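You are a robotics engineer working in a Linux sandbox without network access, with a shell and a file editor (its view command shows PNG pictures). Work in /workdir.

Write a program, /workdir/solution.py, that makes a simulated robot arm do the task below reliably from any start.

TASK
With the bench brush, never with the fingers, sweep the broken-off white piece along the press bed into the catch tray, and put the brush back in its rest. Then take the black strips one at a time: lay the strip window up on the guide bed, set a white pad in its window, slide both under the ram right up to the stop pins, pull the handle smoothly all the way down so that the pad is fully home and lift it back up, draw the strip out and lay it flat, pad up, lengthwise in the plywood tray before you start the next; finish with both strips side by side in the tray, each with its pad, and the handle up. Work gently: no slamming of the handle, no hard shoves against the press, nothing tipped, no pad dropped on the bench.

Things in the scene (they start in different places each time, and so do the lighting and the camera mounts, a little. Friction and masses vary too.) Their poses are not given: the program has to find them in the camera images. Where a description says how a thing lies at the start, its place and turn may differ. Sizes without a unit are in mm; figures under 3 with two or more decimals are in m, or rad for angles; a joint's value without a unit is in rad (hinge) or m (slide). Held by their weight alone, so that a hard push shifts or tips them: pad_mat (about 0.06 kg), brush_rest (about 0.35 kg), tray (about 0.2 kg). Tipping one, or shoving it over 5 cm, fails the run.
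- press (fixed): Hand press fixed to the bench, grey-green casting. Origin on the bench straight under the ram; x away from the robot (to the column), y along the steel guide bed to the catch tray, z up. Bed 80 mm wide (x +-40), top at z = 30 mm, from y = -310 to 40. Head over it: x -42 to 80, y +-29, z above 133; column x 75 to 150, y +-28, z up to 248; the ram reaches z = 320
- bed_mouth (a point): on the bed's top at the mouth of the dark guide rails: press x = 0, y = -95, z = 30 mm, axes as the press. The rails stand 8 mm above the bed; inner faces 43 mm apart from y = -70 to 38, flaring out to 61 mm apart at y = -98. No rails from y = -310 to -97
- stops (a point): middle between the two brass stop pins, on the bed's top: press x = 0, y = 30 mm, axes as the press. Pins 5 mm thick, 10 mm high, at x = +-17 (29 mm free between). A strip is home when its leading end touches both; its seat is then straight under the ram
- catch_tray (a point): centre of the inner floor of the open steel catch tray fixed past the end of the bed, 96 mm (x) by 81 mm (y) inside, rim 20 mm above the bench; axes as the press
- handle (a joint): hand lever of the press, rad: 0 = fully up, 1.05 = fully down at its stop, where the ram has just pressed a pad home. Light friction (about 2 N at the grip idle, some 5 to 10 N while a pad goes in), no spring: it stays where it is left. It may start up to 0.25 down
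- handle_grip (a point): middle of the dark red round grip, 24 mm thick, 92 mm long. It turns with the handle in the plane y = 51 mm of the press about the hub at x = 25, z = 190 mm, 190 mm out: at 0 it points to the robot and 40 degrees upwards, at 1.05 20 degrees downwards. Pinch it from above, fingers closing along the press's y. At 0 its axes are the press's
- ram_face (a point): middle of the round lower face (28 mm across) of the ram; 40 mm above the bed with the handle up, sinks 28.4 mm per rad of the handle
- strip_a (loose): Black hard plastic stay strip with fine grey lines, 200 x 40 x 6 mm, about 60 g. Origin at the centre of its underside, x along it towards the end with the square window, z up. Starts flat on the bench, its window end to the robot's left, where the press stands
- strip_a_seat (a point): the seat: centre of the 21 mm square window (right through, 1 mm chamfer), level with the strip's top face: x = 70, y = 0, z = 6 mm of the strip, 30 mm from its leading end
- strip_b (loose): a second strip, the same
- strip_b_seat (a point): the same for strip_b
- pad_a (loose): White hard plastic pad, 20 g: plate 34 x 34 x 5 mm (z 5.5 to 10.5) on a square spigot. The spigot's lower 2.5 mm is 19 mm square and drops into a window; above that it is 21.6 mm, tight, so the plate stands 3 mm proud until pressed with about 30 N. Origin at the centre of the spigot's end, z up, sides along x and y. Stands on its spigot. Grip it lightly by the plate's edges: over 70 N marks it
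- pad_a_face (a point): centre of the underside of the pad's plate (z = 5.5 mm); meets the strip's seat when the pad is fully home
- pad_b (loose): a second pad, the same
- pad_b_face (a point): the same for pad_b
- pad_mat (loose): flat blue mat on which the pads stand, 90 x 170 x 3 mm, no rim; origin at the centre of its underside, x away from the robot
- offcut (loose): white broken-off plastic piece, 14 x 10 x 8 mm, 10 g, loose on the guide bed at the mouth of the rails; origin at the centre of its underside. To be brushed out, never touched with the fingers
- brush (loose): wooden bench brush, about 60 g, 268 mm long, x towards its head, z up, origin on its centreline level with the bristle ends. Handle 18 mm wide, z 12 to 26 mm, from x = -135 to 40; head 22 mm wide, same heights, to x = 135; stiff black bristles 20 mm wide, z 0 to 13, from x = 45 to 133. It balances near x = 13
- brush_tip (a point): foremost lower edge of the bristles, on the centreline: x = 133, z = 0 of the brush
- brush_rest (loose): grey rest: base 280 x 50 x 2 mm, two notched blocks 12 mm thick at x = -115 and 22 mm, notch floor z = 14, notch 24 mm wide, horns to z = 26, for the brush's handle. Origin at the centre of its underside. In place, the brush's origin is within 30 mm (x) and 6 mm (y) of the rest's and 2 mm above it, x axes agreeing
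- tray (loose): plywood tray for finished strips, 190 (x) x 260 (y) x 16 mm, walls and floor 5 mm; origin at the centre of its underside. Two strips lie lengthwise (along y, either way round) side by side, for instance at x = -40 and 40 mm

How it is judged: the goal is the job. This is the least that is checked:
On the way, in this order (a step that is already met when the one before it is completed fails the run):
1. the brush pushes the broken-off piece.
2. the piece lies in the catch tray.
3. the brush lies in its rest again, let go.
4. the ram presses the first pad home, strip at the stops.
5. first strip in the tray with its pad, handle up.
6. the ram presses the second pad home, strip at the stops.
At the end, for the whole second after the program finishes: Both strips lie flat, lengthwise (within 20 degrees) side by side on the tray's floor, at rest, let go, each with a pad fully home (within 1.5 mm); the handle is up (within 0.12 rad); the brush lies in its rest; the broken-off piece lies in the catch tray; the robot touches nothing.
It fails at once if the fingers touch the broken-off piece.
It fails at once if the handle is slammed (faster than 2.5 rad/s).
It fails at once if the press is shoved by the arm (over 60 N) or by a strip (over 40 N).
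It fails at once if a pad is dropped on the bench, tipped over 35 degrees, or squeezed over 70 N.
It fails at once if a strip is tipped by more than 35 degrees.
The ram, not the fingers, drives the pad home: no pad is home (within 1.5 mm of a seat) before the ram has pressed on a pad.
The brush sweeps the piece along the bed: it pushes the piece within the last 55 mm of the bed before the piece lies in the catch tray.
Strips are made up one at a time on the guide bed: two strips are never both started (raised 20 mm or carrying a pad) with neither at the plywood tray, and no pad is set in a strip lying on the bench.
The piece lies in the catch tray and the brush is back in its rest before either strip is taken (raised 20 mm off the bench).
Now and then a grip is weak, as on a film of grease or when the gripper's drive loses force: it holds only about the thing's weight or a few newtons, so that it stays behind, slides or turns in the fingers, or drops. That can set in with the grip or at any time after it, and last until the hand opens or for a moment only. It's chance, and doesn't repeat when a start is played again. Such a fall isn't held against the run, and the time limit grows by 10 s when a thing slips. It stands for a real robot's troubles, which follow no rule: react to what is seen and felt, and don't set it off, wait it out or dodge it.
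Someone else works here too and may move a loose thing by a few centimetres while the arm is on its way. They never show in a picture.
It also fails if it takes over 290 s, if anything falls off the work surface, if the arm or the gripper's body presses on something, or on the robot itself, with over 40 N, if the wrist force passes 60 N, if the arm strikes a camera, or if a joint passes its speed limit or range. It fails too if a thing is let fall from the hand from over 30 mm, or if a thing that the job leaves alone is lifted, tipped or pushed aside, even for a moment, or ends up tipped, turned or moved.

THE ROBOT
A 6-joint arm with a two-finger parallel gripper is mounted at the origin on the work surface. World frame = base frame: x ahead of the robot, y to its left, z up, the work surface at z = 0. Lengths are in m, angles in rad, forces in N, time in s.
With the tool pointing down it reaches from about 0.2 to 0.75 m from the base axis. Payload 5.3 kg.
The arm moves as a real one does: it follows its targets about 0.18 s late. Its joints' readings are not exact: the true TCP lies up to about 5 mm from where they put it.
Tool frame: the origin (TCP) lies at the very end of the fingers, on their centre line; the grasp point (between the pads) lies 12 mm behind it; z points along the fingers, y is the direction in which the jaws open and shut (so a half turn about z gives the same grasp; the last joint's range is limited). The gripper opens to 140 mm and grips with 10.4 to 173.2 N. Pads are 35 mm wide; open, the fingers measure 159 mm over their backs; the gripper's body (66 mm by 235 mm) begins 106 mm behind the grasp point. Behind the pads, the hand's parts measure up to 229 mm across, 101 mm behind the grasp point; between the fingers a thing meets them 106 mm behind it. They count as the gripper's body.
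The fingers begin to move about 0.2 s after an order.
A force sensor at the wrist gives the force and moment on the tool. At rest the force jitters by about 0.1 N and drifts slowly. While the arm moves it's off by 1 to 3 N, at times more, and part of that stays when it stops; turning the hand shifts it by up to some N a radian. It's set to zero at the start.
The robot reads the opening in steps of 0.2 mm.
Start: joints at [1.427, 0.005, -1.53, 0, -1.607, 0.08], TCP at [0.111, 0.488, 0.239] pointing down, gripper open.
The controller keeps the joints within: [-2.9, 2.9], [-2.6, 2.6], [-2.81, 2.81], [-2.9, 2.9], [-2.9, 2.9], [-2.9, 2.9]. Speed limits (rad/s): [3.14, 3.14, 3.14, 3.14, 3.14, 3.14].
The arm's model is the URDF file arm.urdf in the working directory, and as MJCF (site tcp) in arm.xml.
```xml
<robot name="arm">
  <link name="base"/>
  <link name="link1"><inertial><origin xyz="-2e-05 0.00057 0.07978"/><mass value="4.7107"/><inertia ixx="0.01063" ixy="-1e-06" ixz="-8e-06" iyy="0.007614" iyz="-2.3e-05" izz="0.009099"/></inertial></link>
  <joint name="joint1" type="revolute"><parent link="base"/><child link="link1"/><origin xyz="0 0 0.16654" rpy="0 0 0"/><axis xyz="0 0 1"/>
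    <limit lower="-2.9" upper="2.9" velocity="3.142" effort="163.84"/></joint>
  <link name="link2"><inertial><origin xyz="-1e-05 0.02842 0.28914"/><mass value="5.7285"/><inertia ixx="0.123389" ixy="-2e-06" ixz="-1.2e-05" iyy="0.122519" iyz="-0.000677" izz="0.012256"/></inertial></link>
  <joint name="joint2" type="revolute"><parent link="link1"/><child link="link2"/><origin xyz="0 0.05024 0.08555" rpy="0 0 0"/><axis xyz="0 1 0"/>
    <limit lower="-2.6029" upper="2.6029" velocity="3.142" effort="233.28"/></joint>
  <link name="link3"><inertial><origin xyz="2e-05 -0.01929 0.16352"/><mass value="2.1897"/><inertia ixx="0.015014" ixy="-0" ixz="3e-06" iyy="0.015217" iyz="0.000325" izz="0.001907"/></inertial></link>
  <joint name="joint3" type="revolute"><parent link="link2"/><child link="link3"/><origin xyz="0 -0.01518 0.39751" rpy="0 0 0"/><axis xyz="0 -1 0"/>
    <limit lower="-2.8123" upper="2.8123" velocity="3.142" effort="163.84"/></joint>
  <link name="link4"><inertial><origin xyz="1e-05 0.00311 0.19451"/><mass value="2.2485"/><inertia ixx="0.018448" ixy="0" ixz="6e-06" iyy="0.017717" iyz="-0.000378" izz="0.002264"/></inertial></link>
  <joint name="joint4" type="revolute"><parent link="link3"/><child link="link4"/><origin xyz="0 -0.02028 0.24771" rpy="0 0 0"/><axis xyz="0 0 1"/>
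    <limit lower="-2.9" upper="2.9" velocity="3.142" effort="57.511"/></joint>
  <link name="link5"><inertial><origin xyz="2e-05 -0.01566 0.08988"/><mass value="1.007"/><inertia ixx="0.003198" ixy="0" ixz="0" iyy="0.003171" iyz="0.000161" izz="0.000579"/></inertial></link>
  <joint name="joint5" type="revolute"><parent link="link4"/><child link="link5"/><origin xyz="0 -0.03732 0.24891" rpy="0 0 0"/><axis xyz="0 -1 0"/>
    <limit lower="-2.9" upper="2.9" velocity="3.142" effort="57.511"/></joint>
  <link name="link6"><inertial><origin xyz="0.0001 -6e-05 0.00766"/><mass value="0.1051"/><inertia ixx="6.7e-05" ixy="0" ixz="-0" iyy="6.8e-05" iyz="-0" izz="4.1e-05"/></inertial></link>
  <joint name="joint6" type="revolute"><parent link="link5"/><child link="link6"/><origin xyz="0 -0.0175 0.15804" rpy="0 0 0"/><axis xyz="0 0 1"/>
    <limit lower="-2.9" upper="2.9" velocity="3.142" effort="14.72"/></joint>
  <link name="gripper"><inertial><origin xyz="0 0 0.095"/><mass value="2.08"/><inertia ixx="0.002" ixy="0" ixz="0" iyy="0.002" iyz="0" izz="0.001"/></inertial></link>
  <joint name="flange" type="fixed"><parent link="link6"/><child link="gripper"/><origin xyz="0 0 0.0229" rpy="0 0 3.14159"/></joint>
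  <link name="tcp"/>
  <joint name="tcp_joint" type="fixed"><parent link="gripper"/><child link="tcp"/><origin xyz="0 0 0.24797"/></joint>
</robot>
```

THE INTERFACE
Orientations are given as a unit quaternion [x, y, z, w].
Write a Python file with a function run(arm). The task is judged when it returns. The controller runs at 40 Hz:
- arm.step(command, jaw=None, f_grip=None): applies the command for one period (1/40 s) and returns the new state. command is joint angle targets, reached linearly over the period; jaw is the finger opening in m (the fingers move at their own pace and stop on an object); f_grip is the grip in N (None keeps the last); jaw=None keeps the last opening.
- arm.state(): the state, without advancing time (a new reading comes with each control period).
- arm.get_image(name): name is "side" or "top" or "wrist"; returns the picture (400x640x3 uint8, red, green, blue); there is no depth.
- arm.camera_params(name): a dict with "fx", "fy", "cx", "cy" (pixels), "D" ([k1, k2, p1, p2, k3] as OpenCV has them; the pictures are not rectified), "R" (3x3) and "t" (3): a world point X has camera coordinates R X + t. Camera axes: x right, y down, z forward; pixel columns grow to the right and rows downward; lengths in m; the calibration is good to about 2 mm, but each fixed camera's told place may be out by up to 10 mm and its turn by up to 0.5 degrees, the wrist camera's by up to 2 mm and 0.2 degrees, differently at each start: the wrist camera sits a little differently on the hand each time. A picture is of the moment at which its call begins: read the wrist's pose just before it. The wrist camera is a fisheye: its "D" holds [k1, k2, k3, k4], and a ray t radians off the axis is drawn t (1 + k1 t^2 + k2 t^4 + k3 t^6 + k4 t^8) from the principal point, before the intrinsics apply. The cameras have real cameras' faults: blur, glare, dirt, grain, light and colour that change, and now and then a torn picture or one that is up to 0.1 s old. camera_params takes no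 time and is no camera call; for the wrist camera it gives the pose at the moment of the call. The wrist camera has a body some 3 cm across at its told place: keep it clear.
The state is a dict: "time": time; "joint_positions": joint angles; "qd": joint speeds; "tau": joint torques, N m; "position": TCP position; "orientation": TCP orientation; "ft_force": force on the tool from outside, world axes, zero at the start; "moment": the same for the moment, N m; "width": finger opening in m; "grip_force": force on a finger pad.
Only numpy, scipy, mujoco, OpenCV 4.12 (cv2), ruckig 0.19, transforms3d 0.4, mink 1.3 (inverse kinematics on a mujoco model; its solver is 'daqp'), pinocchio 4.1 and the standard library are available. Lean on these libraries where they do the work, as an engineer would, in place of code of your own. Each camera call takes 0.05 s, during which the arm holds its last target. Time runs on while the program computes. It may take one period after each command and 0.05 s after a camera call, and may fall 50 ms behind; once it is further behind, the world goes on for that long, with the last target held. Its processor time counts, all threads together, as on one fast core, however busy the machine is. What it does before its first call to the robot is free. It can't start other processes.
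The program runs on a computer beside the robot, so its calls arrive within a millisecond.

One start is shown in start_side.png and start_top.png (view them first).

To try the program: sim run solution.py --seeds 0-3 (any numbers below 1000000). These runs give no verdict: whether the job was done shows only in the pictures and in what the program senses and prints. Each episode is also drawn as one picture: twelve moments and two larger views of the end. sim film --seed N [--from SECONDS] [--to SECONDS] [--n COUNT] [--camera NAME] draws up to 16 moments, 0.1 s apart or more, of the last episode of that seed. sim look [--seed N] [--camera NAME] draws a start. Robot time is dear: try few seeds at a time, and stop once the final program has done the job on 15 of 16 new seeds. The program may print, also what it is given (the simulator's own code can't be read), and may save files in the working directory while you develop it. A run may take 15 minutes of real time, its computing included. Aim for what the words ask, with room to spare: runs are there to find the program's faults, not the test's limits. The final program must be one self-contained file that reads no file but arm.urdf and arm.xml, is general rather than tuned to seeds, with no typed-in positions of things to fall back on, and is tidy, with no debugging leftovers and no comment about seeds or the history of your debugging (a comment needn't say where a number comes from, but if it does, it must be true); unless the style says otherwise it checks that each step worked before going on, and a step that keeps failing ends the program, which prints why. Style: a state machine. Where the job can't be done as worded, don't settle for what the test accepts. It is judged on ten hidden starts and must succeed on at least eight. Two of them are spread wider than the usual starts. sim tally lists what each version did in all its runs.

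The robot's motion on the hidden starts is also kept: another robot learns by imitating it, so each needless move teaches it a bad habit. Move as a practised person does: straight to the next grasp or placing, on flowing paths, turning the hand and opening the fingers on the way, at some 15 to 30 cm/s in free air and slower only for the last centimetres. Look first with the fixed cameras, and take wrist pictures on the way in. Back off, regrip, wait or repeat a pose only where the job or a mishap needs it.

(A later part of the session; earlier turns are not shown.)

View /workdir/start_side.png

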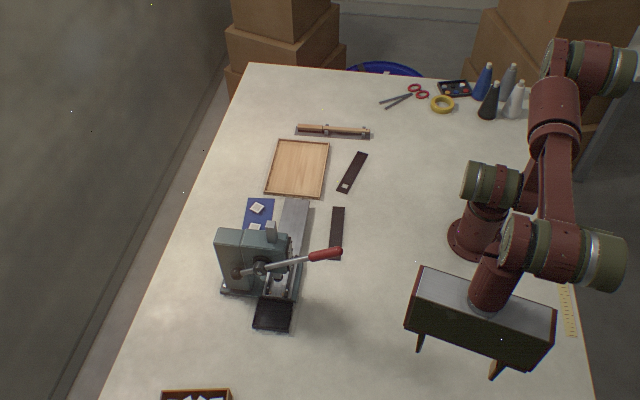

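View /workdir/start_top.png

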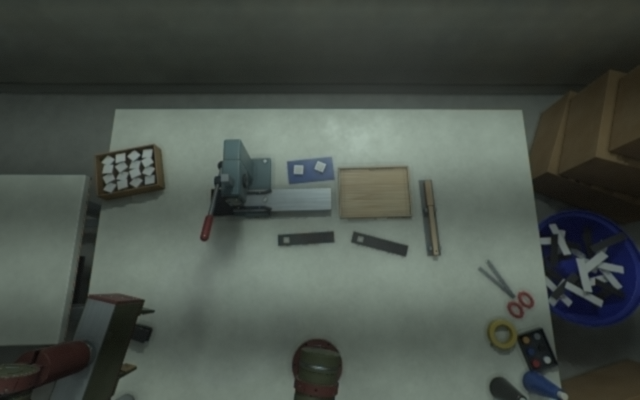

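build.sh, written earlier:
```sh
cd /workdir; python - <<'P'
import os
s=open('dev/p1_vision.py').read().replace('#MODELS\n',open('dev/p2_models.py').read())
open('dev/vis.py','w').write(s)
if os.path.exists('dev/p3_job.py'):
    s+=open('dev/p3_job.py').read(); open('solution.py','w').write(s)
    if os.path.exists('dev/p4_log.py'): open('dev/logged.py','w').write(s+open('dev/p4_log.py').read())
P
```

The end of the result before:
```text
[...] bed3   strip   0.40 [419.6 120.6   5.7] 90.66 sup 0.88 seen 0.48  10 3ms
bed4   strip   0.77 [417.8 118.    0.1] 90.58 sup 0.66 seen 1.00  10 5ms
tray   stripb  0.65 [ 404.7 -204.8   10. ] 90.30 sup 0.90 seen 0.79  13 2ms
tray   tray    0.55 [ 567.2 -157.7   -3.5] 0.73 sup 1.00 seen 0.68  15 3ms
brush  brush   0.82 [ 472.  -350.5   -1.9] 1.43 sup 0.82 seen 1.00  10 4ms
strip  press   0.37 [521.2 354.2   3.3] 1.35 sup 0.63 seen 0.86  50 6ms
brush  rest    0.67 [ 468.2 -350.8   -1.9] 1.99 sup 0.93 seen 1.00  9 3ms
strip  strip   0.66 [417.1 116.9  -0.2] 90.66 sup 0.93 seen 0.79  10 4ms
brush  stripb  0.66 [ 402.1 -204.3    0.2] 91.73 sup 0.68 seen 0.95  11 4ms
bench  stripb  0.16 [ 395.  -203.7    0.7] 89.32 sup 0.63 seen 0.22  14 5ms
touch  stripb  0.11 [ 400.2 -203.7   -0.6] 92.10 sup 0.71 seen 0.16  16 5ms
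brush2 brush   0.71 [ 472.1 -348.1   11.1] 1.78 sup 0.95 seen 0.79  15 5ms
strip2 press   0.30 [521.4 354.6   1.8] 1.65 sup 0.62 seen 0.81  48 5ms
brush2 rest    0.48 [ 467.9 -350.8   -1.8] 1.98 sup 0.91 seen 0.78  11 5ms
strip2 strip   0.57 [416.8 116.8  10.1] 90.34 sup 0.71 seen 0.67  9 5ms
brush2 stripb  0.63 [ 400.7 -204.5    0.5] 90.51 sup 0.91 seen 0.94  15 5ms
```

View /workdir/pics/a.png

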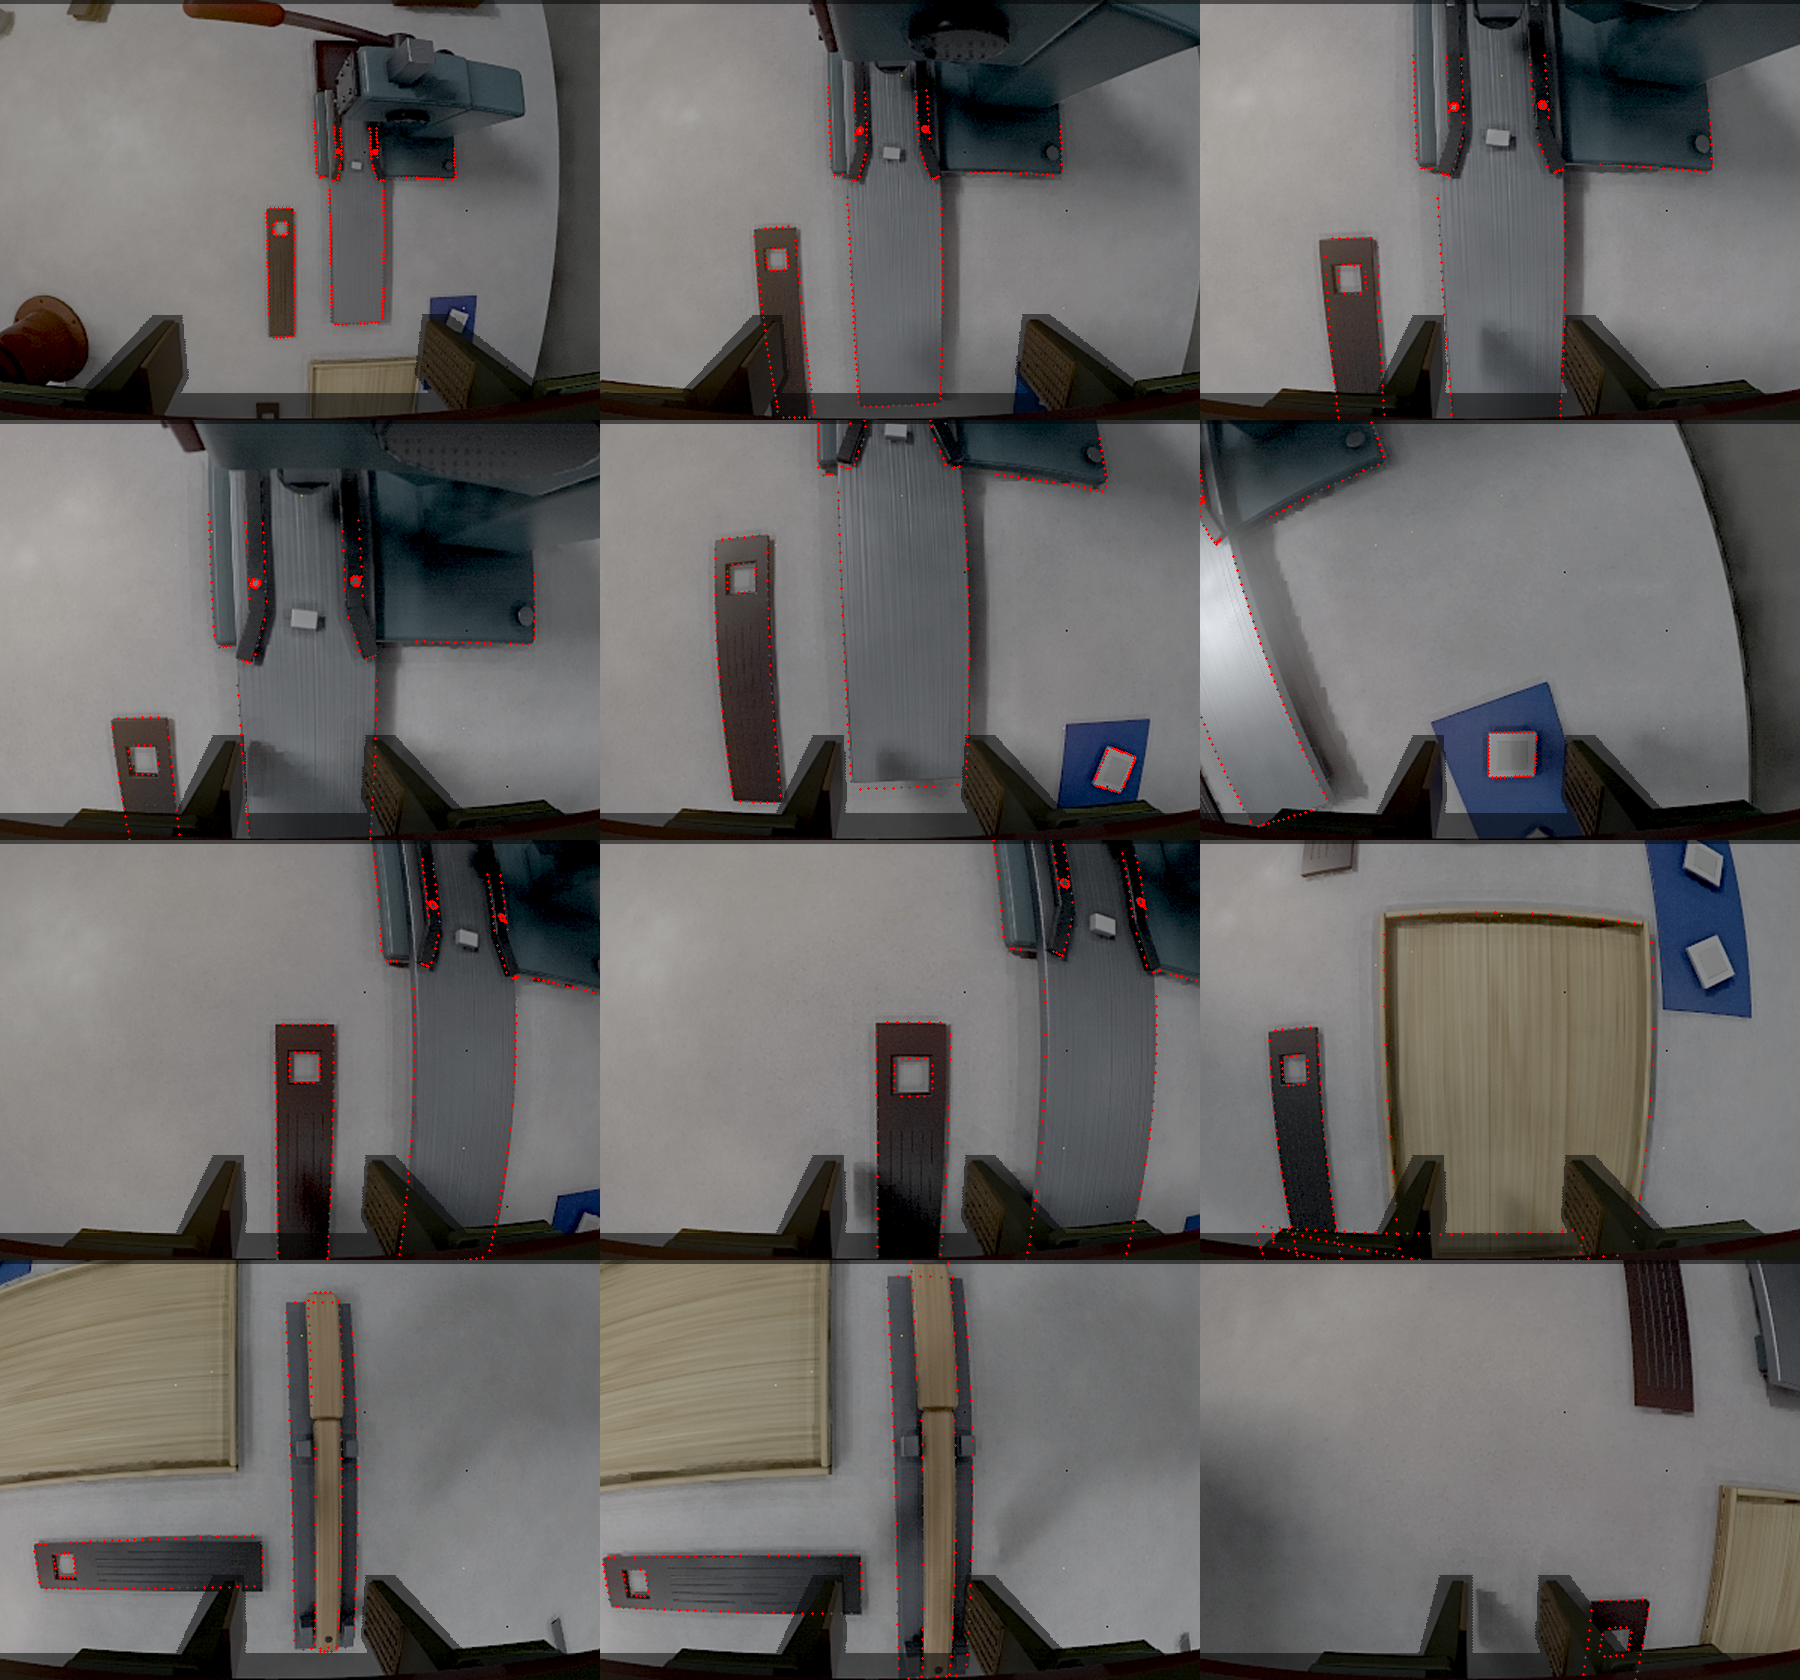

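```bash
cd /workdir; python - <<'E'
s=open('dev/p1_vision.py').read()
s=s.replace('''    -1: it is lower there; 0: either.
    """

    def __init__(self, channel, spacing, edges):
        self.channel = channel
''','''    -1: it is lower there; 0: either. If the thing has a thickness, it lies to the left of its
    edges, and a side that faces the camera shows its lower edge as the outline.
    """

    def __init__(self, channel, spacing, edges, thickness=0.0):
        self.channel, self.thickness = channel, thickness * MM
''')
s=s.replace('''        self.signs, self.owner = np.array(signs), np.array(owner)
''','''        self.signs, self.owner = np.array(signs), np.array(owner)

    def seen_from(self, eye):
        """The points of the outline for an eye given in the thing's frame."""
        sight = eye - self.points
        facing = self.along[:, 1] * sight[:, 0] > self.along[:, 0] * sight[:, 1]
        return self.points - np.outer(facing, (0.0, 0.0, self.thickness))

    def either_way(self):
        """The same edges, lighter or darker: for glare and for unusual backgrounds."""
        twin = copy(self)
        twin.signs = 0 * self.signs
        return twin
''')
s=s.replace('''        shapes = []
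''','''        points = model.seen_from(eye)
        shapes = []
''').replace("np.stack([model.points, model.points + model.along * MM])","np.stack([points, points + model.along * MM])")
a=s.index('    def edges(self');
s=s[:a]+'''    def edges(self, model, points, pose, reach):
        """For each point: its pixel, its normal, the offset to the edge there, a weight, and if it is in sight."""
        pixels = self.project(apply(pose, points))
        along = self.project(apply(pose, points + model.along * MM)) - pixels
        along /= np.linalg.norm(along, axis=1, keepdims=True)
        left = along[:, ::-1] * (1, -1)
        offsets = np.arange(-reach - 1.5, reach + 1.6, 0.5)
        line = pixels[:, None] + offsets[None, :, None] * left[:, None]
        plane = self.channel(model.channel)
        profile = sum(self.sample(plane, line + step * along[:, None]) for step in (-1.5, 0.0, 1.5)) / 3
        high, low = (profile[:, 4:] + profile[:, 3:-1]) / 2, (profile[:, 1:-3] + profile[:, :-4]) / 2
        rise = np.where(model.signs[:, None] == 0, np.abs(high - low), (high - low) * model.signs[:, None])
        offsets = offsets[2:-2]
        merit = rise * np.exp(-0.5 * (offsets / reach) ** 2)
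        faint = 0.6
        if model.channel in ("light", "white"):
            faint = 0.04 * profile.mean(1) + 1.0
        if model.channel == "light":  # a dark thing's own edge before that of its shadow
            merit = merit / (np.minimum(high, low) + 0.1 * profile.max(1, keepdims=True) + 2)
        crest = (rise[:, 1:-1] >= rise[:, :-2]) & (rise[:, 1:-1] >= rise[:, 2:])
        peak = 1 + np.argmax(merit[:, 1:-1] * crest, 1)
        rows = np.arange(len(peak))
        before, top, after = (rise[rows, peak + k] for k in (-1, 0, 1))
        offset = offsets[peak] + 0.25 * np.clip((after - before) / np.maximum(2 * top - before - after, 1e-6), -1, 1)
        seen = self.visible(pixels[:, None])[:, 0]
        return pixels, left, offset, np.clip(top / faint - 0.5, 0, 1) * crest[rows, peak - 1] * seen, seen

    def fit(self, model, guess, freedom, reaches=(4, 3, 2)):
        """Pull the model on to the picture's edges.

        Freedom is how far the guess may be out in its own (x, y, z, yaw, pitch, roll); 0 is fixed.
        Support is the share of the points in sight that end up on an edge.
        """
        points = model.seen_from(apply(np.linalg.inv(guess), self.eye))
        free = np.flatnonzero(freedom)
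        prior = np.diag(1 / np.array(freedom)[free] ** 2)
        change = np.zeros(6)
        for reach in reaches:
            pixels, left, offset, weight, _ = self.edges(model, points, guess @ frame(*change), reach)
            nudged = [self.project(apply(guess @ frame(*(change + 1e-4 * np.eye(6)[k])), points)) for k in free]
            jacobian = np.stack([((moved - pixels) * left).sum(1) / 1e-4 for moved in nudged], 1)
            step = np.zeros(len(free))
            for spread in np.linspace(reach, max(0.3 * reach, 0.6), 5):
                trust = weight / (1 + ((offset - jacobian @ step) / spread) ** 2) ** 2
                step = np.linalg.solve(jacobian.T @ (jacobian * trust[:, None]) + prior,
                                       jacobian.T @ (trust * offset) - prior @ change[free])
            change[free] += step
        pose = guess @ frame(*change)
        _, _, offset, weight, seen = self.edges(model, points, pose, 2)
        return Fit(pose, (weight * (np.abs(offset) < 1.2)).sum() / max(seen.sum(), 1), seen.mean())
'''
s=s.replace('''def rectangle(half_x, half_y, z, sign, x=0):
    """Edges of a rectangle; sign 1 means higher inside."""
    corners = [(x - half_x, -half_y), (x + half_x, -half_y), (x + half_x, half_y), (x - half_x, half_y)]
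''','''def rectangle(half_x, half_y, z, sign):
    """Edges of a rectangle; sign 1 means higher inside."""
    corners = [(-half_x, -half_y), (half_x, -half_y), (half_x, half_y), (-half_x, half_y)]
''')
s=s.replace('''def gap(A, B):''','''def raised(T, rise):
    return frame(z=rise) @ T


def at_height(T, z):
    return raised(T, z - T[2, 3])


def gap(A, B):''')
s=s.replace('''# ---------------------------------------------------------------- edge models
''','''def turns(limit, step):
    """Angles from -limit to limit degrees, in rad."""
    return np.radians(np.arange(-limit, limit + 0.01, step))


def corners_of(box):
    """The corners, in m, of a box given as (x0, x1, y0, y1, z0, z1) in mm."""
    return np.array([(x, y, z) for x in box[:2] for y in box[2:4] for z in box[4:]]) * MM


# ---------------------------------------------------------------- edge models
''')
open('dev/p1_vision.py','w').write(s)
s=open('dev/p2_models.py').read()
a=s.index('BED_RIM =')
s='''OPEN_FINGERS = Model("light", 2, mirrored(
    [((-13, 70.9, 0), (11, 70.9, 0), -1), ((16.3, 73, 0), (16.3, 77.5, 0), -1),
     ((16.3, 79.6, 3), (16.3, 82.6, 45), -1), ((-16.7, 70.9, 22), (-17, 70.9, 2), -1)], 1))
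STRIP_RIM = rectangle(100, 20, 5.7, -1)
STRIP_ENDS = STRIP_RIM[1::2]
WINDOW = outline([(59.5, -10.5), (59.5, 10.5), (80.5, 10.5), (80.5, -10.5), (59.5, -10.5)], 5.3, -1)
STRIP = Model("light", 7, STRIP_RIM + STRIP_ENDS + WINDOW, 5.3)
PADDED_STRIP = Model("light", 7, mirrored(outline([(-100, -20), (45, -20)], 5.7, -1), 1) + 3 * STRIP_ENDS, 5.3)
PAD = Model("white", 3, rectangle(17, 17, 10.2, 1), 4.4)
MAT = Model("blue", 12, rectangle(45, 85, 3, 1))
TRAY = Model("wood", 14, rectangle(95, 130, 16, 1), 16)
REST_RIM = rectangle(140, 25, 2, -1)
REST = Model("light", 9, REST_RIM + 2 * mirrored(outline([(140, 12), (140, 25)], 2, -1), 1))
BRUSH = Model("wood", 7, mirrored(outline([(-135, -9), (38, -9)], 25, 1) + outline([(42, -11), (135, -11)], 25, 1), 1)
              + 2 * outline([(135, -9), (135, 9)], 25, 1) + outline([(-135, 7), (-135, -7)], 25, 1), 11)
GRIP = Model("red", 5, mirrored(outline([(-225, -12), (-152, -12)], 0, 1), 1))
'''+s[a:]
s=s.replace("outline([(24.7, -57), (28.9, -57), (28.9, -52.5), (24.7, -52.5), (24.7, -57)], 39, 1))","outline([(24.6, -57.2), (29, -57.2), (29, -52.8), (24.6, -52.8), (24.6, -57.2)], 39, 1))")
s=s.replace("REST_RIM = rectangle(140, 25, 2, -1)\n","").replace("REST_RIM +","rectangle(140, 25, 2, -1) +")
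open('dev/p2_models.py','w').write(s)
E
sh dev/build.sh; sed -i 's/(.01,.01,.005,.1,0,0)/(.01,.01,.005 if k in("press","rest") else 0,.1,0,0)/; s/frame(.41,.13,0,/frame(.41,.13,-.0015,/;s/frame(.39,-.19,0,/frame(.39,-.19,-.0015,/' dev/fine.py; OMP_NUM_THREADS=1 OPENBLAS_NUM_THREADS=1 python dev/fine.py | sed 's/^\(.......\)/\1 /' | sort -k2,2 -s;  OMP_NUM_THREADS=1 python dev/coarse.py
```

```text
pad     pad     0.80 [714.  44.   3.] -16.60 sup 1.00 seen 1.00  4 2ms
pad     press   0.40 [522.4 357.4  -3.6] 2.16 sup 0.66 seen 0.93  40 3ms
tray    brush   0.04 [ 503.7 -286.4    2. ] -7.94 sup 0.67 seen 0.03  7 2ms
bed4    pad     0.84 [712.6  42.8   3. ] -16.72 sup 0.98 seen 1.00  4 2ms
high    press   0.55 [521.8 357.2   0.4] 2.18 sup 0.93 seen 1.00  49 6ms
bed1    press   0.45 [522.3 357.7  -1.7] 2.27 sup 0.92 seen 0.92  43 5ms
bed2    press   0.38 [522.  357.4  -0.9] 2.43 sup 0.92 seen 0.82  46 4ms
bed3    press   0.32 [521.7 357.6  -0.2] 2.56 sup 0.84 seen 0.68  39 5ms
bed4    press   0.30 [524.  352.1  -3.7] 2.12 sup 0.88 seen 0.62  43 4ms
tray    rest    0.09 [ 443.2 -285.7    0.2] 7.37 sup 0.39 seen 0.39  9 3ms
high    strip   0.85 [418.1 117.2  -1.5] 90.88 sup 0.99 seen 1.00  10 4ms
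bed1    strip   0.56 [417.2 117.8  -1.5] 90.73 sup 0.95 seen 0.66  11 4ms
bed2    strip   0.54 [416.8 117.7  -1.5] 90.55 sup 1.00 seen 0.63  9 3ms
bed3    strip   0.41 [416.4 117.6  -1.5] 90.55 sup 1.00 seen 0.49  10 4ms
bed4    strip   0.82 [417.6 118.   -1.5] 90.52 sup 1.00 seen 1.00  8 3ms
tray    stripb  0.63 [ 398.3 -204.7   -1.5] 90.32 sup 1.00 seen 0.78  14 3ms
tray    tray    0.53 [ 564.4 -160.2    0. ] 0.77 sup 1.00 seen 0.67  11 4ms
brush   brush   0.82 [ 470.  -350.3    2. ] 1.61 sup 0.86 seen 0.95  9 3ms
strip   press   0.37 [521.7 356.2   0. ] 2.28 sup 0.80 seen 0.87  40 4ms
brush   rest    0.66 [ 468.2 -350.8   -1.9] 1.98 sup 0.94 seen 1.00  7 2ms
strip   strip   0.63 [417.2 116.8  -1.5] 90.60 sup 0.99 seen 0.76  7 2ms
brush   stripb  0.72 [ 399.4 -204.    -1.5] 90.15 sup 1.00 seen 0.95  10 3ms
bench   stripb  0.19 [ 397.7 -206.1   -1.5] 90.42 sup 1.00 seen 0.24  10 2ms
touch   stripb  0.15 [ 396.6 -206.1   -1.5] 89.73 sup 0.95 seen 0.19  9 2ms
brush2  brush   0.70 [ 466.1 -350.3    2. ] 1.90 sup 0.90 seen 0.88  9 2ms
strip2  press   0.30 [522.  356.3  -0.9] 2.27 sup 0.77 seen 0.82  50 6ms
brush2  rest    0.49 [ 467.9 -350.8   -1.8] 1.98 sup 0.93 seen 0.82  7 2ms
strip2  strip   0.55 [417.1 116.8  -1.5] 90.58 sup 1.00 seen 0.67  10 4ms
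brush2  stripb  0.71 [ 399.4 -204.    -1.5] 90.27 sup 0.97 seen 0.95  9 3ms
 0 0.41 0.67 0.65 0.95 ang 0.048 red 14.1 [-0.015  0.009] -0.040 -0.055 0.12s
 1 0.46 0.81 0.65 0.97 ang 0.175 red 11.4 [ 0.003 -0.015] 0.030 0.033 0.13s
 2 0.48 0.88 0.69 0.89 ang 0.114 red 13.5 [0.003 0.011] -0.035 -0.067 0.13s
 3 0.47 0.75 0.65 0.90 ang 0.160 red 14.1 [0.002 0.003] 0.017 0.007 0.13s
 4 0.46 0.76 0.59 0.90 ang 0.149 red 12.3 [0.002 0.008] -0.065 -0.047 0.15s
 5 0.52 0.91 0.82 0.99 ang 0.177 red 14.7 [0.    0.005] -0.035 -0.026 0.17s
 6 0.45 0.84 0.60 0.94 ang 0.185 red 10.9 [0.006 0.009] -0.014 -0.027 0.17s
 7 0.55 0.89 0.74 0.97 ang 0.208 red 11.5 [0.004 0.008] -0.027 -0.025 0.17s
 8 0.49 0.80 0.66 0.93 ang 0.132 red 10.8 [-0.008 -0.004] 0.028 0.013 0.15s
 9 0.53 0.91 0.66 0.96 ang 0.122 red 12.1 [-0.014  0.017] 0.031 0.027 0.13s
10 0.49 0.92 0.54 0.87 ang 0.148 red 6.8 [-0.004  0.018] -0.048 -0.040 0.13s
11 0.45 0.78 0.56 0.91 ang 0.004 red 9.0 [0.022 0.002] -0.051 -0.056 0.12s
12 0.53 0.77 0.64 0.90 ang 0.056 red 10.6 [ 0.    -0.001] -0.035 -0.020 0.17s
13 0.50 0.91 0.69 0.91 ang 0.092 red 13.6 [-0.018 -0.006] -0.016 -0.015 0.17s
14 0.50 0.81 0.73 0.94 ang 0.041 red 11.9 [ 0.01  -0.011] 0.041 0.042 0.18s
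15 0.58 0.88 0.67 0.94 ang 0.079 red 12.2 [-0.006  0.003] -0.048 -0.049 0.18s
16 0.48 0.73 0.65 0.80 ang 0.004 red 10.5 [ 0.015 -0.   ] -0.009 -0.007 0.19s
17 0.53 0.89 0.67 0.95 ang 0.115 red 11.0 [ 0.01  -0.011] -0.019 -0.016 0.18s
18 0.44 0.75 0.68 0.85 ang -0.049 red 8.4 [-0.005  0.016] -0.040 -0.066 0.17s
19 0.51 0.75 0.65 0.87 ang 0.196 red 10.1 [ 0.006 -0.006] -0.031 -0.035 0.13s
```

```bash
cd /workdir; cat > dev/p3_job.py <<'E'


# ---------------------------------------------------------------- the robot

PERIOD = 1 / 40
SERVO_LAG = 0.09        # the part of the arm's lag that leading the targets takes out, s
TURN_RADIUS = 0.2       # a turn of the hand counts as a move of this many m per rad
ACCELERATION, JERK = 0.9, 7.0
FREE, CARRY, NEAR, TOUCH = 0.28, 0.24, 0.10, 0.008      # speeds, m/s
BUMP_FORCE = 32.0
GIVE = 0.3 * MM         # how fast the hand yields to a force, m/s per N
FINGERS_DOWN = np.diag([1.0, -1.0, -1.0])               # the tool frame in the hand frame
HAND_ROW = 272          # the gripper's body fills the wrist picture from about this row down


class Mishap(Exception):
    """Something slipped, was bumped or cannot be seen; whatever is held must be taken afresh."""


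class Redo(Exception):
    """A check failed, and the job goes back to the given state."""

    def __init__(self, reason, state):
        super().__init__(reason)
        self.state = state


def pose_vector(hand):
    """(x, y, z, yaw, pitch) of a hand frame, with the yaw that suits the last joint."""
    bearing = np.arctan2(hand[1, 3], hand[0, 3])
    return np.array([*hand[:3, 3], bearing + wrap(heading(hand) - bearing), pitch_of(hand)])


def span(change):
    return max(np.linalg.norm(change[:3]), TURN_RADIUS * np.abs(change[3:]).max())


class Stroke:
    """One jerk-limited move along path(0..1). Strokes overlap and add up to a flowing motion."""

    def __init__(self, start, path, length, speed):
        self.start, self.path, self.length = start, path, max(length, 1e-6)
        request = ruckig.InputParameter(1)
        request.current_position, request.target_position = [0.0], [self.length]
        request.max_velocity, request.max_acceleration, request.max_jerk = [speed], [ACCELERATION], [JERK]
        self.profile = ruckig.Trajectory(1)
        ruckig.Ruckig(1).calculate(request, self.profile)
        self.end = start + self.profile.duration
        self.total = path(1.0)

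    def offset(self, clock):
        return self.path(self.profile.at_time(min(clock, self.end) - self.start)[0][0] / self.length)


class Robot:
    """Moves the hand frame: origin at the TCP, x towards the wrist camera, z up the fingers."""

    def __init__(self, arm):
        self.arm = arm
        self.joints = mink.Configuration(mujoco.MjModel.from_xml_path("arm.xml"))
        self.task = mink.FrameTask("tcp", "site", position_cost=1.0, orientation_cost=1.0)
        self.state = arm.state()
        self.joints.update(np.array(self.state["joint_positions"]))
        self.base = pose_vector(self.hand)
        self.pose = self.base.copy()
        self.strokes = []
        self.clock = self.state["time"]
        self.forces = deque([np.array(self.state["ft_force"])] * 12, maxlen=12)
        self.tare = np.zeros(3)
        self.opening, self.grip_force = self.state["width"], 20.0
        self.held_width = None      # the opening while something is gripped
        self.yielding = None        # projector, in the hand frame, on to the directions that yield
        self.guarded = True
        self.camera_fix = np.eye(4)

    @property
    def hand(self):
        T = np.eye(4)
        T[:3, :3] = Rotation.from_quat(self.state["orientation"]).as_matrix() @ FINGERS_DOWN
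        T[:3, 3] = self.state["position"]
        return T

    @property
    def goal(self):
        return self.base + sum(stroke.total for stroke in self.strokes)

    @property
    def goal_frame(self):
        return frame(*self.goal)

    @property
    def force(self):
        return self.forces[-1] - self.tare

    def zero_force(self):
        self.tare = np.mean(list(self.forces)[-4:], 0)

    def tick(self):
        """Run one control period, watching for bumps and slips."""
        elapsed = np.clip(self.arm.state()["time"] + PERIOD - self.clock, PERIOD, 3 * PERIOD)
        late = self.arm.state()["time"] + PERIOD - self.clock - elapsed
        for stroke in self.strokes:     # after a long hold the motion resumes where it was
            stroke.start, stroke.end = stroke.start + late, stroke.end + late
        self.clock += elapsed + late
        if self.yielding is not None:
            axes = self.hand[:3, :3]
            push = axes @ self.yielding @ axes.T @ self.force
            self.base[:3] += GIVE * PERIOD * push * max(0.0, 1 - 2.5 / (np.linalg.norm(push) + 1e-9))
        self.base += sum(stroke.total for stroke in self.strokes if stroke.end <= self.clock)
        self.strokes = [stroke for stroke in self.strokes if stroke.end > self.clock]
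        self.pose = self.base + sum(stroke.offset(self.clock) for stroke in self.strokes)
        before = self.joints.q
        self.solve()
        command = self.joints.q + (self.joints.q - before) * SERVO_LAG / elapsed
        self.state = self.arm.step(command, jaw=self.opening, f_grip=self.grip_force)
        self.forces.append(np.array(self.state["ft_force"]))
        if self.guarded and np.linalg.norm(self.forces[-1]) > BUMP_FORCE:
            self.halt()
            raise Mishap("the hand bumped into something")
        if self.held_width is not None and self.state["width"] < self.held_width - 3 * MM:
            self.held_width = None
            self.opening = self.state["width"]
            self.brake()
            raise Mishap("it slipped from the fingers")

    def solve(self):
        target = frame(*self.pose)
        target[:3, :3] = target[:3, :3] @ FINGERS_DOWN
        self.task.set_target(mink.SE3.from_matrix(target))
        for _ in range(2):
            self.joints.integrate_inplace(mink.solve_ik(self.joints, [self.task], 1.0, "daqp", 1e-6), 1.0)

    def halt(self):
        """Stop at a contact: hold the pose that the hand is really at."""
        self.base, self.strokes = pose_vector(self.hand), []
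        self.pose = self.base.copy()
        self.solve()

    def brake(self):
        """Give up the planned motion and run out."""
        self.base, self.strokes = self.pose.copy(), []

    def wait(self, seconds):
        for _ in range(round(seconds / PERIOD)):
            self.tick()

    def finish(self, within=0.0):
        """Run until no more than the given distance is left."""
        while self.strokes and span(self.goal - self.pose) > within:
            self.tick()

    def go(self, hand, speed, blend=np.inf):
        """Head for a hand frame, starting once the earlier moves are within blend of their end."""
        self.finish(blend)
        change = pose_vector(hand) - self.goal
        self.strokes.append(Stroke(self.clock, lambda share: share * change, span(change), speed))

    def follow(self, curve, length, speed, blend=np.inf):
        """Like go, along the hand frames curve(0..1)."""
        self.finish(blend)
        start = pose_vector(curve(0.0))
        self.strokes.append(Stroke(self.clock, lambda share: pose_vector(curve(share)) - start, length, speed))

    def feel(self, direction, travel, speed=TOUCH, force=2.5):
        """End the present move with a creep in a direction; stop and return True on contact."""
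        self.finish(6 * MM)
        self.go(frame(*np.multiply(direction, travel)) @ self.goal_frame, speed)
        while self.strokes:
            self.tick()
            if np.dot(np.mean(list(self.forces)[:5], 0) - self.forces[-1], direction) > force:
                self.halt()
                return True
        return False

    def grip(self, width, force):
        """Close on a thing of the given width; the fingers set off as the hand arrives."""
        self.finish(0.4 * MM)
        self.opening, self.grip_force = 0.0, force
        widths = []
        for _ in range(round(1.5 / PERIOD)):
            self.tick()
            widths.append(self.state["width"])
            if len(widths) > 11 and widths[-4] - widths[-1] < 0.3 * MM:
                break
        if abs(widths[-1] - width) > 3 * MM:
            raise Mishap(f"the fingers closed to {widths[-1] / MM:.0f} mm, not {width / MM:.0f} mm")
        self.held_width = widths[-1]

    def release(self, opening):
        self.held_width, self.opening = None, opening
        clear = min(opening - MM, self.state["width"] + 5 * MM)
        for _ in range(round(1.0 / PERIOD)):
            self.tick()
            if self.state["width"] > clear:
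                break

    def look(self):
        """A wrist picture, with the hand's own parts left out; view.hand is where the hand was."""
        self.state = self.arm.state()
        params = self.arm.camera_params("wrist")
        view = View(self.arm.get_image("wrist"), params, fisheye=True)
        view.hand = self.hand
        view.to_camera = view.to_camera @ view.hand @ self.camera_fix @ np.linalg.inv(view.hand)
        view.clear[HAND_ROW:] = 0
        half = self.state["width"] / MM / 2
        for side in (-1, 1):
            view.hide(apply(view.hand, corners_of((-19, 19, side * (half - 1), side * (half + 14), -1, 100))))
            view.hide(apply(view.hand, corners_of((-24, 24, side * (half + 2), side * (half + 60), 98, 118))))
        return view

    def fixed_look(self, name, count=1):
        """A fixed camera's picture; the median of several is rid of grain and tears."""
        images = [self.arm.get_image(name) for _ in range(count)]
        return View(images[0] if count == 1 else np.sort(images, 0)[count // 2], self.arm.camera_params(name))

    def calibrate_wrist(self):
        """Find how the wrist camera sits from where it sees the open fingers."""
        offsets = []
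        for _ in range(3):
            view = self.look()
            view.clear[:] = 1
            fit = view.fit(OPEN_FINGERS, view.hand, (2 * MM, 2 * MM, 2 * MM, 0, 0, 0))
            if fit.support > 0.6:
                offsets.append(between(view.hand, fit.pose)[:3, 3])
        if offsets:
            self.camera_fix = frame(*np.median(offsets, 0))


# ---------------------------------------------------------------- the scene

BED = 0.030
PRESS_TALL = [(-46, 80, -29, 29, 133, 248), (75, 150, -28, 28, 0, 248), (-14, 14, -14, 14, 60, 320),
              (-170, 90, 39, 63, 150, 355)]
PRESS_SOLIDS = [(-40, 40, -310, 40, 0, 30), (-55, 165, -90, 40, 0, 15), (-50, 50, 40, 126, 0, 20),
                (21, 39, -98, 38, 30, 38), (-39, -21, -98, 38, 30, 38)]
TRAY_SOLIDS = [(-95, 95, -130, 130, 0, 5), (-95, -90, -130, 130, 0, 16), (90, 95, -130, 130, 0, 16),
               (-95, 95, -130, -125, 0, 16), (-95, 95, 125, 130, 0, 16)]
REST_SOLIDS = [(-140, 140, -25, 25, 0, 2), (-121, -109, -22, 22, 0, 14), (16, 28, -22, 22, 0, 14)]
ON_PLANE = (0.01, 0.01, 0, 0.1, 0, 0)


class Thing:
    """Something on the bench: its edge model, its boxes (mm), and where it was last seen."""

    def __init__(self, name, model, solids, pose, width=None):
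        self.name, self.model, self.solids, self.pose, self.width = name, model, solids, pose, width

    def heights(self, points):
        """How high the thing stands above its own origin over each point; -inf beside it."""
        x, y, _ = apply(np.linalg.inv(level(self.pose)), points).T / MM
        tops = [np.where((x >= x0) & (x <= x1) & (y >= y0) & (y <= y1), top * MM, -np.inf)
                for x0, x1, y0, y1, _, top in self.solids]
        return np.max(tops, 0)


def hand_spheres(opening):
    """Centres (hand frame) and radii of spheres round the fingers, the body and the camera."""
    half = opening / MM / 2
    spheres = [(x, side * (half + out), z, 0) for x in (-17, 0, 17) for side in (-1, 1)
               for out, z in ((0, 0), (10, 0), (11, 12), (12, 28))]
    spheres += [(x, y, z, 10) for x in (-33, 33) for y in range(-117, 118, 26) for z in (115, 160, 205)]
    spheres = np.array(spheres + [(83, 18, 207, 26)]) * MM
    return spheres[:, :3], spheres[:, 3]


def clearance(hand, opening, things):
    """The least room between the hand and those boxes of the things that stand above its fingertips."""
    centres, radii = hand_spheres(opening)
    room = np.inf
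    for thing in things:
        local = apply(between(thing.pose, hand), centres)
        for box in np.array(thing.solids) * MM:
            if thing.pose[2, 3] + box[5] > hand[2, 3] + 2.5 * MM:
                outside = np.maximum(box[0::2] - local, local - box[1::2])
                distance = np.linalg.norm(np.maximum(outside, 0), axis=1) + np.minimum(outside.max(1), 0)
                room = min(room, (distance - radii).min())
    return room


def handle_frame(press, angle):
    """The lever's frame: origin at the hub, the grip along -x."""
    return press @ frame(0.025, 0.051, 0.190, 0, np.radians(40) - angle)


def bright_spots(picture):
    """How far each cell of a 1 mm plan view stands out as a spot the size of the broken-off piece."""
    return cv2.GaussianBlur(cv2.morphologyEx(cv2.GaussianBlur(picture, (0, 0), 1.2), cv2.MORPH_TOPHAT,
                                             np.ones((23, 23))), (0, 0), 3)


# ---------------------------------------------------------------- the job

TRAVEL_HEIGHT, LOOK_HEIGHT, CARRY_HEIGHT = 0.085, 0.046, 0.047
DOWN = (0.0, 0.0, -1.0)
BRUSH_GRASP = frame(-0.012, 0, 0.010, 0, -0.31)     # near its balance, leaning clear of the press
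STRIP_GRASP_HEIGHT = 0.8 * MM
STRIP_TAIL = -0.075         # where a strip is held to reach the stops with the camera clear of the head
PAD_GRASP_HEIGHT = 5.2 * MM
PAD_SEATED = frame(0.070, 0, 0.0035)                # a pad set in a window, in the strip's frame
STRIP_LAID = frame(0, -0.215, BED, QUARTER)         # in the press's frame
STRIP_HOME = frame(0, -0.070, BED, QUARTER)
HANDLE_GRASP = frame(-0.190, 0, 0, 0, -0.44) @ frame(z=-0.015)
HANDLE_STOP, HANDLE_RADIUS = 1.05, 0.190
MAX_TRIES = 4


class Job:
    """The state machine: each state is a method that does one step, checks it and returns the next."""

    def __init__(self, robot):
        self.robot = robot
        self.floor = 0.0            # the bench's height as the joints read it
        self.swept = False
        self.strip = self.pad = None
        self.stage = None           # of the present strip: bare, loaded or pressed
        self.stowed = []
        self.target = None          # the thing being fetched or carried
        self.held = None            # its pose in the hand frame
        self.handle_angle = 0.0
        self.resume = self.survey   # where the job takes up again after a mishap

    def run(self):
        state, failures = self.survey, Counter()
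        while state is not None:
            try:
                state = state()
            except (Mishap, Redo) as trouble:
                step = state.__name__
                failures[step, len(self.stowed)] += 1
                if failures[step, len(self.stowed)] >= MAX_TRIES:
                    print(f"Stopped: {step} keeps failing: {trouble}.")
                    return
                print(f"{step}: {trouble}; trying again.")
                state = trouble.state if isinstance(trouble, Redo) else self.recover
        print("Done: the bed is swept and both strips lie in the tray with their pads pressed home.")

    # ------------------------------------------------------------ knowing where things are

    def others(self, *left_out):
        things = [self.press, self.tray, self.mat, self.rest, self.brush, *self.strips, *self.pads]
        return [thing for thing in things if thing not in left_out]

    def settle(self, thing, pose):
        """The pose with the height and pitch at which the thing would lie there."""
        pose = level(pose, self.floor)
        if thing in (self.tray, self.mat, self.rest):
            return pose
        if thing in self.pads:
            under = [self.press, self.tray, self.mat, *self.strips]
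            top = max(other.pose[2, 3] + other.heights(pose[None, :3, 3])[0] for other in under)
            in_window = gap(pose, self.strip.pose @ PAD_SEATED) < 2 * MM if self.strip else False
            return at_height(pose, max(top, self.floor) - 2.5 * MM * in_window)
        x = np.arange(thing.solids[0][0], thing.solids[0][1] + 1, 2.0) * MM
        line = apply(pose, np.outer(x, (1, 0, 0)))
        under = [self.press, self.tray, self.mat, self.rest] + [strip for strip in self.strips if strip is not thing]
        ground = np.max([other.heights(line) for other in under] + [0 * x], 0)
        balance = 0.0
        if thing is self.brush:
            ground, balance = ground - 0.012 * (x < 0.045), 0.013
        slopes = np.linspace(-0.3, 0.3, 121)
        rests = (ground - np.outer(slopes, x - balance)).max(1)
        best = np.argmin(rests + 1e-4 * np.abs(slopes))
        return pose @ frame(z=rests[best] - slopes[best] * balance, pitch=-np.arctan(slopes[best]))

    def find(self, view, thing, guess, reach=0.05, turn=20):
        """The thing's pose near a guess, or None if it is not to be seen there."""
        is_pad = thing in self.pads
        angles = turns(45, 7.5) if is_pad else turns(turn, 2.5)
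        cell = 3 * MM if thing is self.tray or reach > 0.07 else 2 * MM
        for model in (thing.model, thing.model.either_way()):
            for _, pose in view.search(model, guess, reach, angles, cell):
                fit = view.fit(model, self.settle(thing, pose), ON_PLANE)
                fit = view.fit(model, self.settle(thing, fit.pose), ON_PLANE, (2,))
                if fit.support > 0.7 and fit.seen > (0.6 if is_pad else 0.25):
                    return fit.pose
        return None

    def locate(self, view, thing, **limits):
        pose = self.find(view, thing, thing.pose, **limits)
        if pose is not None:
            thing.pose = pose
        return pose is not None

    def locate_press(self, view, reach=0.0):
        guess = self.press.pose
        if reach:
            guess = view.search(PRESS_NEAR, guess, reach, turns(2, 2), 2.5 * MM)[0][1]
        fit = view.fit(PRESS_NEAR, guess, (5 * MM, 5 * MM, 0, 0.01, 0, 0))
        if fit.support > 0.6:
            self.press.pose = fit.pose
        return fit.support > 0.6

    def set_floor(self, height):
        for thing in self.others():
            thing.pose = raised(thing.pose, height - self.floor)
        self.floor = height

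    def read_handle(self):
        """The handle's angle: where along its arc the side camera sees the red grip."""
        view = self.robot.fixed_look("side")
        angles = np.arange(-0.2, 1.3, 0.01)
        grip = np.outer(np.linspace(-0.225, -0.155, 8), (1, 0, 0))
        arc = np.array([apply(handle_frame(self.press_from_side, angle), grip) for angle in angles])
        redness = view.sample(view.channel("red"), view.project(arc)).mean(1)
        redness -= np.median(redness)
        peak = np.argmax(redness)
        weight = np.clip(redness - redness[peak] / 2, 0, None) * (np.abs(angles - angles[peak]) < 0.15)
        return np.average(angles, weights=weight) if redness[peak] > 2.5 else None

    def catch_tray_plan(self, view):
        """The catch tray's floor in a side picture, with the bench round it as brightness 1."""
        xs, ys = np.arange(-70, 71) * MM, np.arange(20, 151) * MM
        picture, _ = view.plan("light", self.press_from_side @ frame(z=0.008), xs, ys)
        return picture / np.median(picture[:, -10:])

    def piece_in_catch_tray(self):
        change = self.catch_tray_plan(self.robot.fixed_look("side")) - self.catch_tray_plan(self.side_at_start)
        return bright_spots(change)[26:-26, 18:-30].max() > 0.15

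    def find_piece(self, view):
        """The broken-off piece's (x, y) on the bed in the press's frame, or None."""
        xs, ys = np.arange(-32, 33) * MM, np.arange(-150, 1) * MM
        picture, clear = view.plan("light", self.press.pose @ frame(z=BED + 0.008), xs, ys)
        between_rails = np.abs(xs[:, None]) < np.interp(ys, (-0.098, -0.070), (0.026, 0.017))
        usable = between_rails & (cv2.erode(clear.astype(np.uint8), np.ones((9, 9))) > 0)
        spots = bright_spots(picture / np.median(picture[between_rails])) * usable
        row, column = np.unravel_index(np.argmax(spots), spots.shape)
        return (xs[row], ys[column]) if spots[row, column] > 0.12 else None

    # ------------------------------------------------------------ moving things

    def holding_at(self, pose):
        """The hand frame that puts the held thing at a pose."""
        return pose @ np.linalg.inv(self.held)

    def travel(self, hand, speed, blend):
        """Go to a hand frame, swinging wide of the press's head if the straight way is tight."""
        robot = self.robot
        start, end = robot.goal, pose_vector(hand)
        tall = [Thing("press", None, PRESS_TALL, self.press.pose)]
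        shares = np.linspace(0, 1, 13)
        room = [clearance(frame(*(start + share * (end - start))), 0.06, tall) for share in shares]
        if min(room) < min(room[0], room[-1], 0.02) - 2 * MM:
            tight = start + shares[np.argmin(room)] * (end - start)
            away = apply(np.linalg.inv(self.press.pose), tight[:3])[:2]
            detour = self.press.pose[:3, :2] @ (away / np.linalg.norm(away)) * (0.05 - min(room))
            robot.go(frame(*detour) @ frame(*tight), speed, blend)
            blend = 0.06
        robot.go(hand, speed, blend)

    def close_in(self, aim, observe, tolerance=2.5 * MM, blend=0.05):
        """Come down to aim(), steering by wrist pictures until two in a row agree."""
        robot = self.robot
        last, seen = aim(), False
        robot.go(last, NEAR, blend)
        for _ in range(8):
            robot.tick()
            while robot.strokes and span((robot.goal - robot.pose) * (1, 1, 0, 1, 1)) > (0.4 * tolerance if seen else 0.012):
                robot.tick()
            if not observe(robot.look()):
                robot.wait(0.1)
                continue
            hand = aim()
            shift = span(pose_vector(hand) - pose_vector(last))
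            robot.go(hand, 0.15)
            if seen and shift < tolerance:
                return
            last, seen = hand, True
        raise Mishap("the wrist camera gives no steady sight of it")

    def reach_for(self, thing, grasps, opening, height=TRAVEL_HEIGHT, also=None):
        """Bring the open fingers over the first of the grasps that has room, and return that grasp."""
        robot = self.robot
        self.target, self.held = thing, None
        obstacles = self.others(thing, self.pad if thing is self.strip and self.stage != "bare" else None)
        options = [(grasp, width) for grasp in grasps for width in (opening, thing.width + 8 * MM)]
        first_sight = thing.pose

        def aim():
            placed = thing.pose @ frame(yaw=-QUARTER * round(heading(between(first_sight, thing.pose)) / QUARTER))
            rooms = []
            for grasp, width in options:
                rooms.append(clearance(placed @ grasp, width, obstacles))
                if rooms[-1] > 4 * MM:
                    break
            options.insert(0, options.pop(int(np.argmax(rooms))))
            thing.pose, robot.opening = placed, options[0][1]
            hand = placed @ options[0][0]
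            return at_height(hand, max(self.floor + LOOK_HEIGHT, hand[2, 3] + 0.012))

        def observe(view):
            return self.locate(view, thing) and (also is None or also(view))

        over = aim()
        self.travel(at_height(over, max(self.floor + height, over[2, 3])), FREE, 0.025)
        self.close_in(aim, observe)
        return options[0][0]

    def take(self, thing, force):
        self.robot.grip(thing.width, force)
        self.held = between(self.robot.hand, thing.pose)
        self.held = frame(self.held[0, 3], 0, self.held[2, 3], QUARTER * round(heading(self.held) / QUARTER),
                          pitch_of(self.held))

    def lift(self, height=CARRY_HEIGHT):
        """Raise the held thing, level, until its underside is at the given height."""
        pose = self.robot.goal_frame @ self.held
        self.robot.go(self.holding_at(level(pose, max(self.floor + height, pose[2, 3]))), 0.15)

    def check_grip(self, view):
        """See how the held thing sits in the fingers, then leave it out of the view."""
        thing = self.target
        expected = view.hand @ self.held
        pivot = between(expected, view.hand)[:3, 3]
        about_fingers = copy(thing.model)
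        about_fingers.points = thing.model.points - pivot
        tilt = 0.0 if thing in self.pads else 0.05
        fit = view.fit(about_fingers, expected @ frame(*pivot), (3 * MM, 0, 0, 0, tilt, 0), (6, 4, 2))
        pose = fit.pose @ frame(*-pivot)
        view.hide(apply(pose, corners_of(np.add(thing.solids[0], (-2, 2, -2, 2, 0, 0)))))
        if fit.support < 0.45 or abs(pitch_of(between(expected, pose))) > 0.06:
            return False
        self.held = self.held @ frame(between(expected, pose)[0, 3])
        return True

    def confirm_grip(self):
        """A look at the held thing on the way; a second and third if it does not seem to sit right."""
        for _ in range(3):
            if self.check_grip(self.robot.look()):
                return
            self.robot.wait(0.05)
        self.robot.brake()
        raise Mishap("it has turned in the fingers")

    def set_down(self, pose, early, speed=TOUCH):
        """Lower the held thing to a pose until it is felt to rest; returns how high above the pose that was."""
        robot = self.robot
        robot.go(raised(self.holding_at(pose), early), 0.07)
        robot.feel(DOWN, early + 5 * MM, speed)
        self.target.pose = robot.hand @ self.held
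        return self.target.pose[2, 3] - pose[2, 3]

    def let_go(self, opening, height):
        self.robot.release(opening)
        self.held = None
        self.robot.go(at_height(self.robot.goal_frame, self.floor + height), 0.2)

    def confirm(self, test):
        """Whether a test passes on one of the next few wrist pictures."""
        for _ in range(3):
            if test(self.robot.look()):
                return True
            self.robot.wait(0.1)
        return False

    # ------------------------------------------------------------ states: the start

    def survey(self):
        robot = self.robot
        top, side = robot.fixed_look("top", 3), robot.fixed_look("side", 3)
        self.side_at_start = side

        def anywhere(view, model, angles, least, count=1, yaw=0.0):
            reach = (0.58, 0.3) if yaw else (0.3, 0.58)
            found = view.search(model, frame(0.5, 0, 0, yaw), reach, angles, 4.5 * MM, count, 0.11)
            if found[-1][0] < least:
                raise Redo("the fixed cameras do not show everything", self.survey)
            return [view.fit(model, pose, ON_PLANE, (2, 1.5)).pose for _, pose in found]

        def near(view, model, guess, reach, angles, count=1):
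            found = view.search(model, guess, reach, angles, 3 * MM, count, 0.04)
            return [view.fit(model, pose, ON_PLANE, (2, 1.5)).pose for _, pose in found]

        rough = anywhere(side, PRESS_LOW, turns(24, 3), 0.3)[0]
        self.press_from_side = near(side, PRESS_FROM_SIDE, rough, 0.02, turns(6, 1))[0]
        self.press_from_top = near(top, PRESS_FROM_TOP, self.press_from_side, 0.04, turns(4, 1))[0]
        self.press = Thing("press", PRESS_NEAR, PRESS_SOLIDS + PRESS_TALL, self.press_from_top)
        self.press.heights = Thing("bed", None, PRESS_SOLIDS, None).heights
        self.tray = Thing("tray", TRAY, TRAY_SOLIDS, anywhere(top, TRAY, turns(45, 3), 0.3)[0])
        self.mat = Thing("mat", MAT, [(-45, 45, -85, 85, 0, 3)], anywhere(top, MAT, turns(60, 6), 0.3)[0])
        brush = anywhere(top, BRUSH, turns(60, 3), 0.3)[0]
        self.brush = Thing("brush", BRUSH, [(-135, 135, -11, 11, 0, 26)], raised(brush, 2 * MM), 0.018)
        self.rest = Thing("rest", REST, REST_SOLIDS, brush)
        self.strips = [Thing("strip", STRIP, [(-100, 100, -20, 20, 0, 6)], pose, 0.040)
                       for pose in anywhere(top, STRIP, turns(60, 4), 0.4, 2, QUARTER)]
        self.pads = [Thing("pad", PAD, [(-17, 17, -17, 17, 0, 10.5)], pose, 0.034)
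                     for pose in near(top, PAD, raised(self.mat.pose, 3 * MM), (0.04, 0.08), turns(45, 10), 2)]
        self.spare_pads = list(self.pads)
        robot.calibrate_wrist()
        return self.take_brush
E
```

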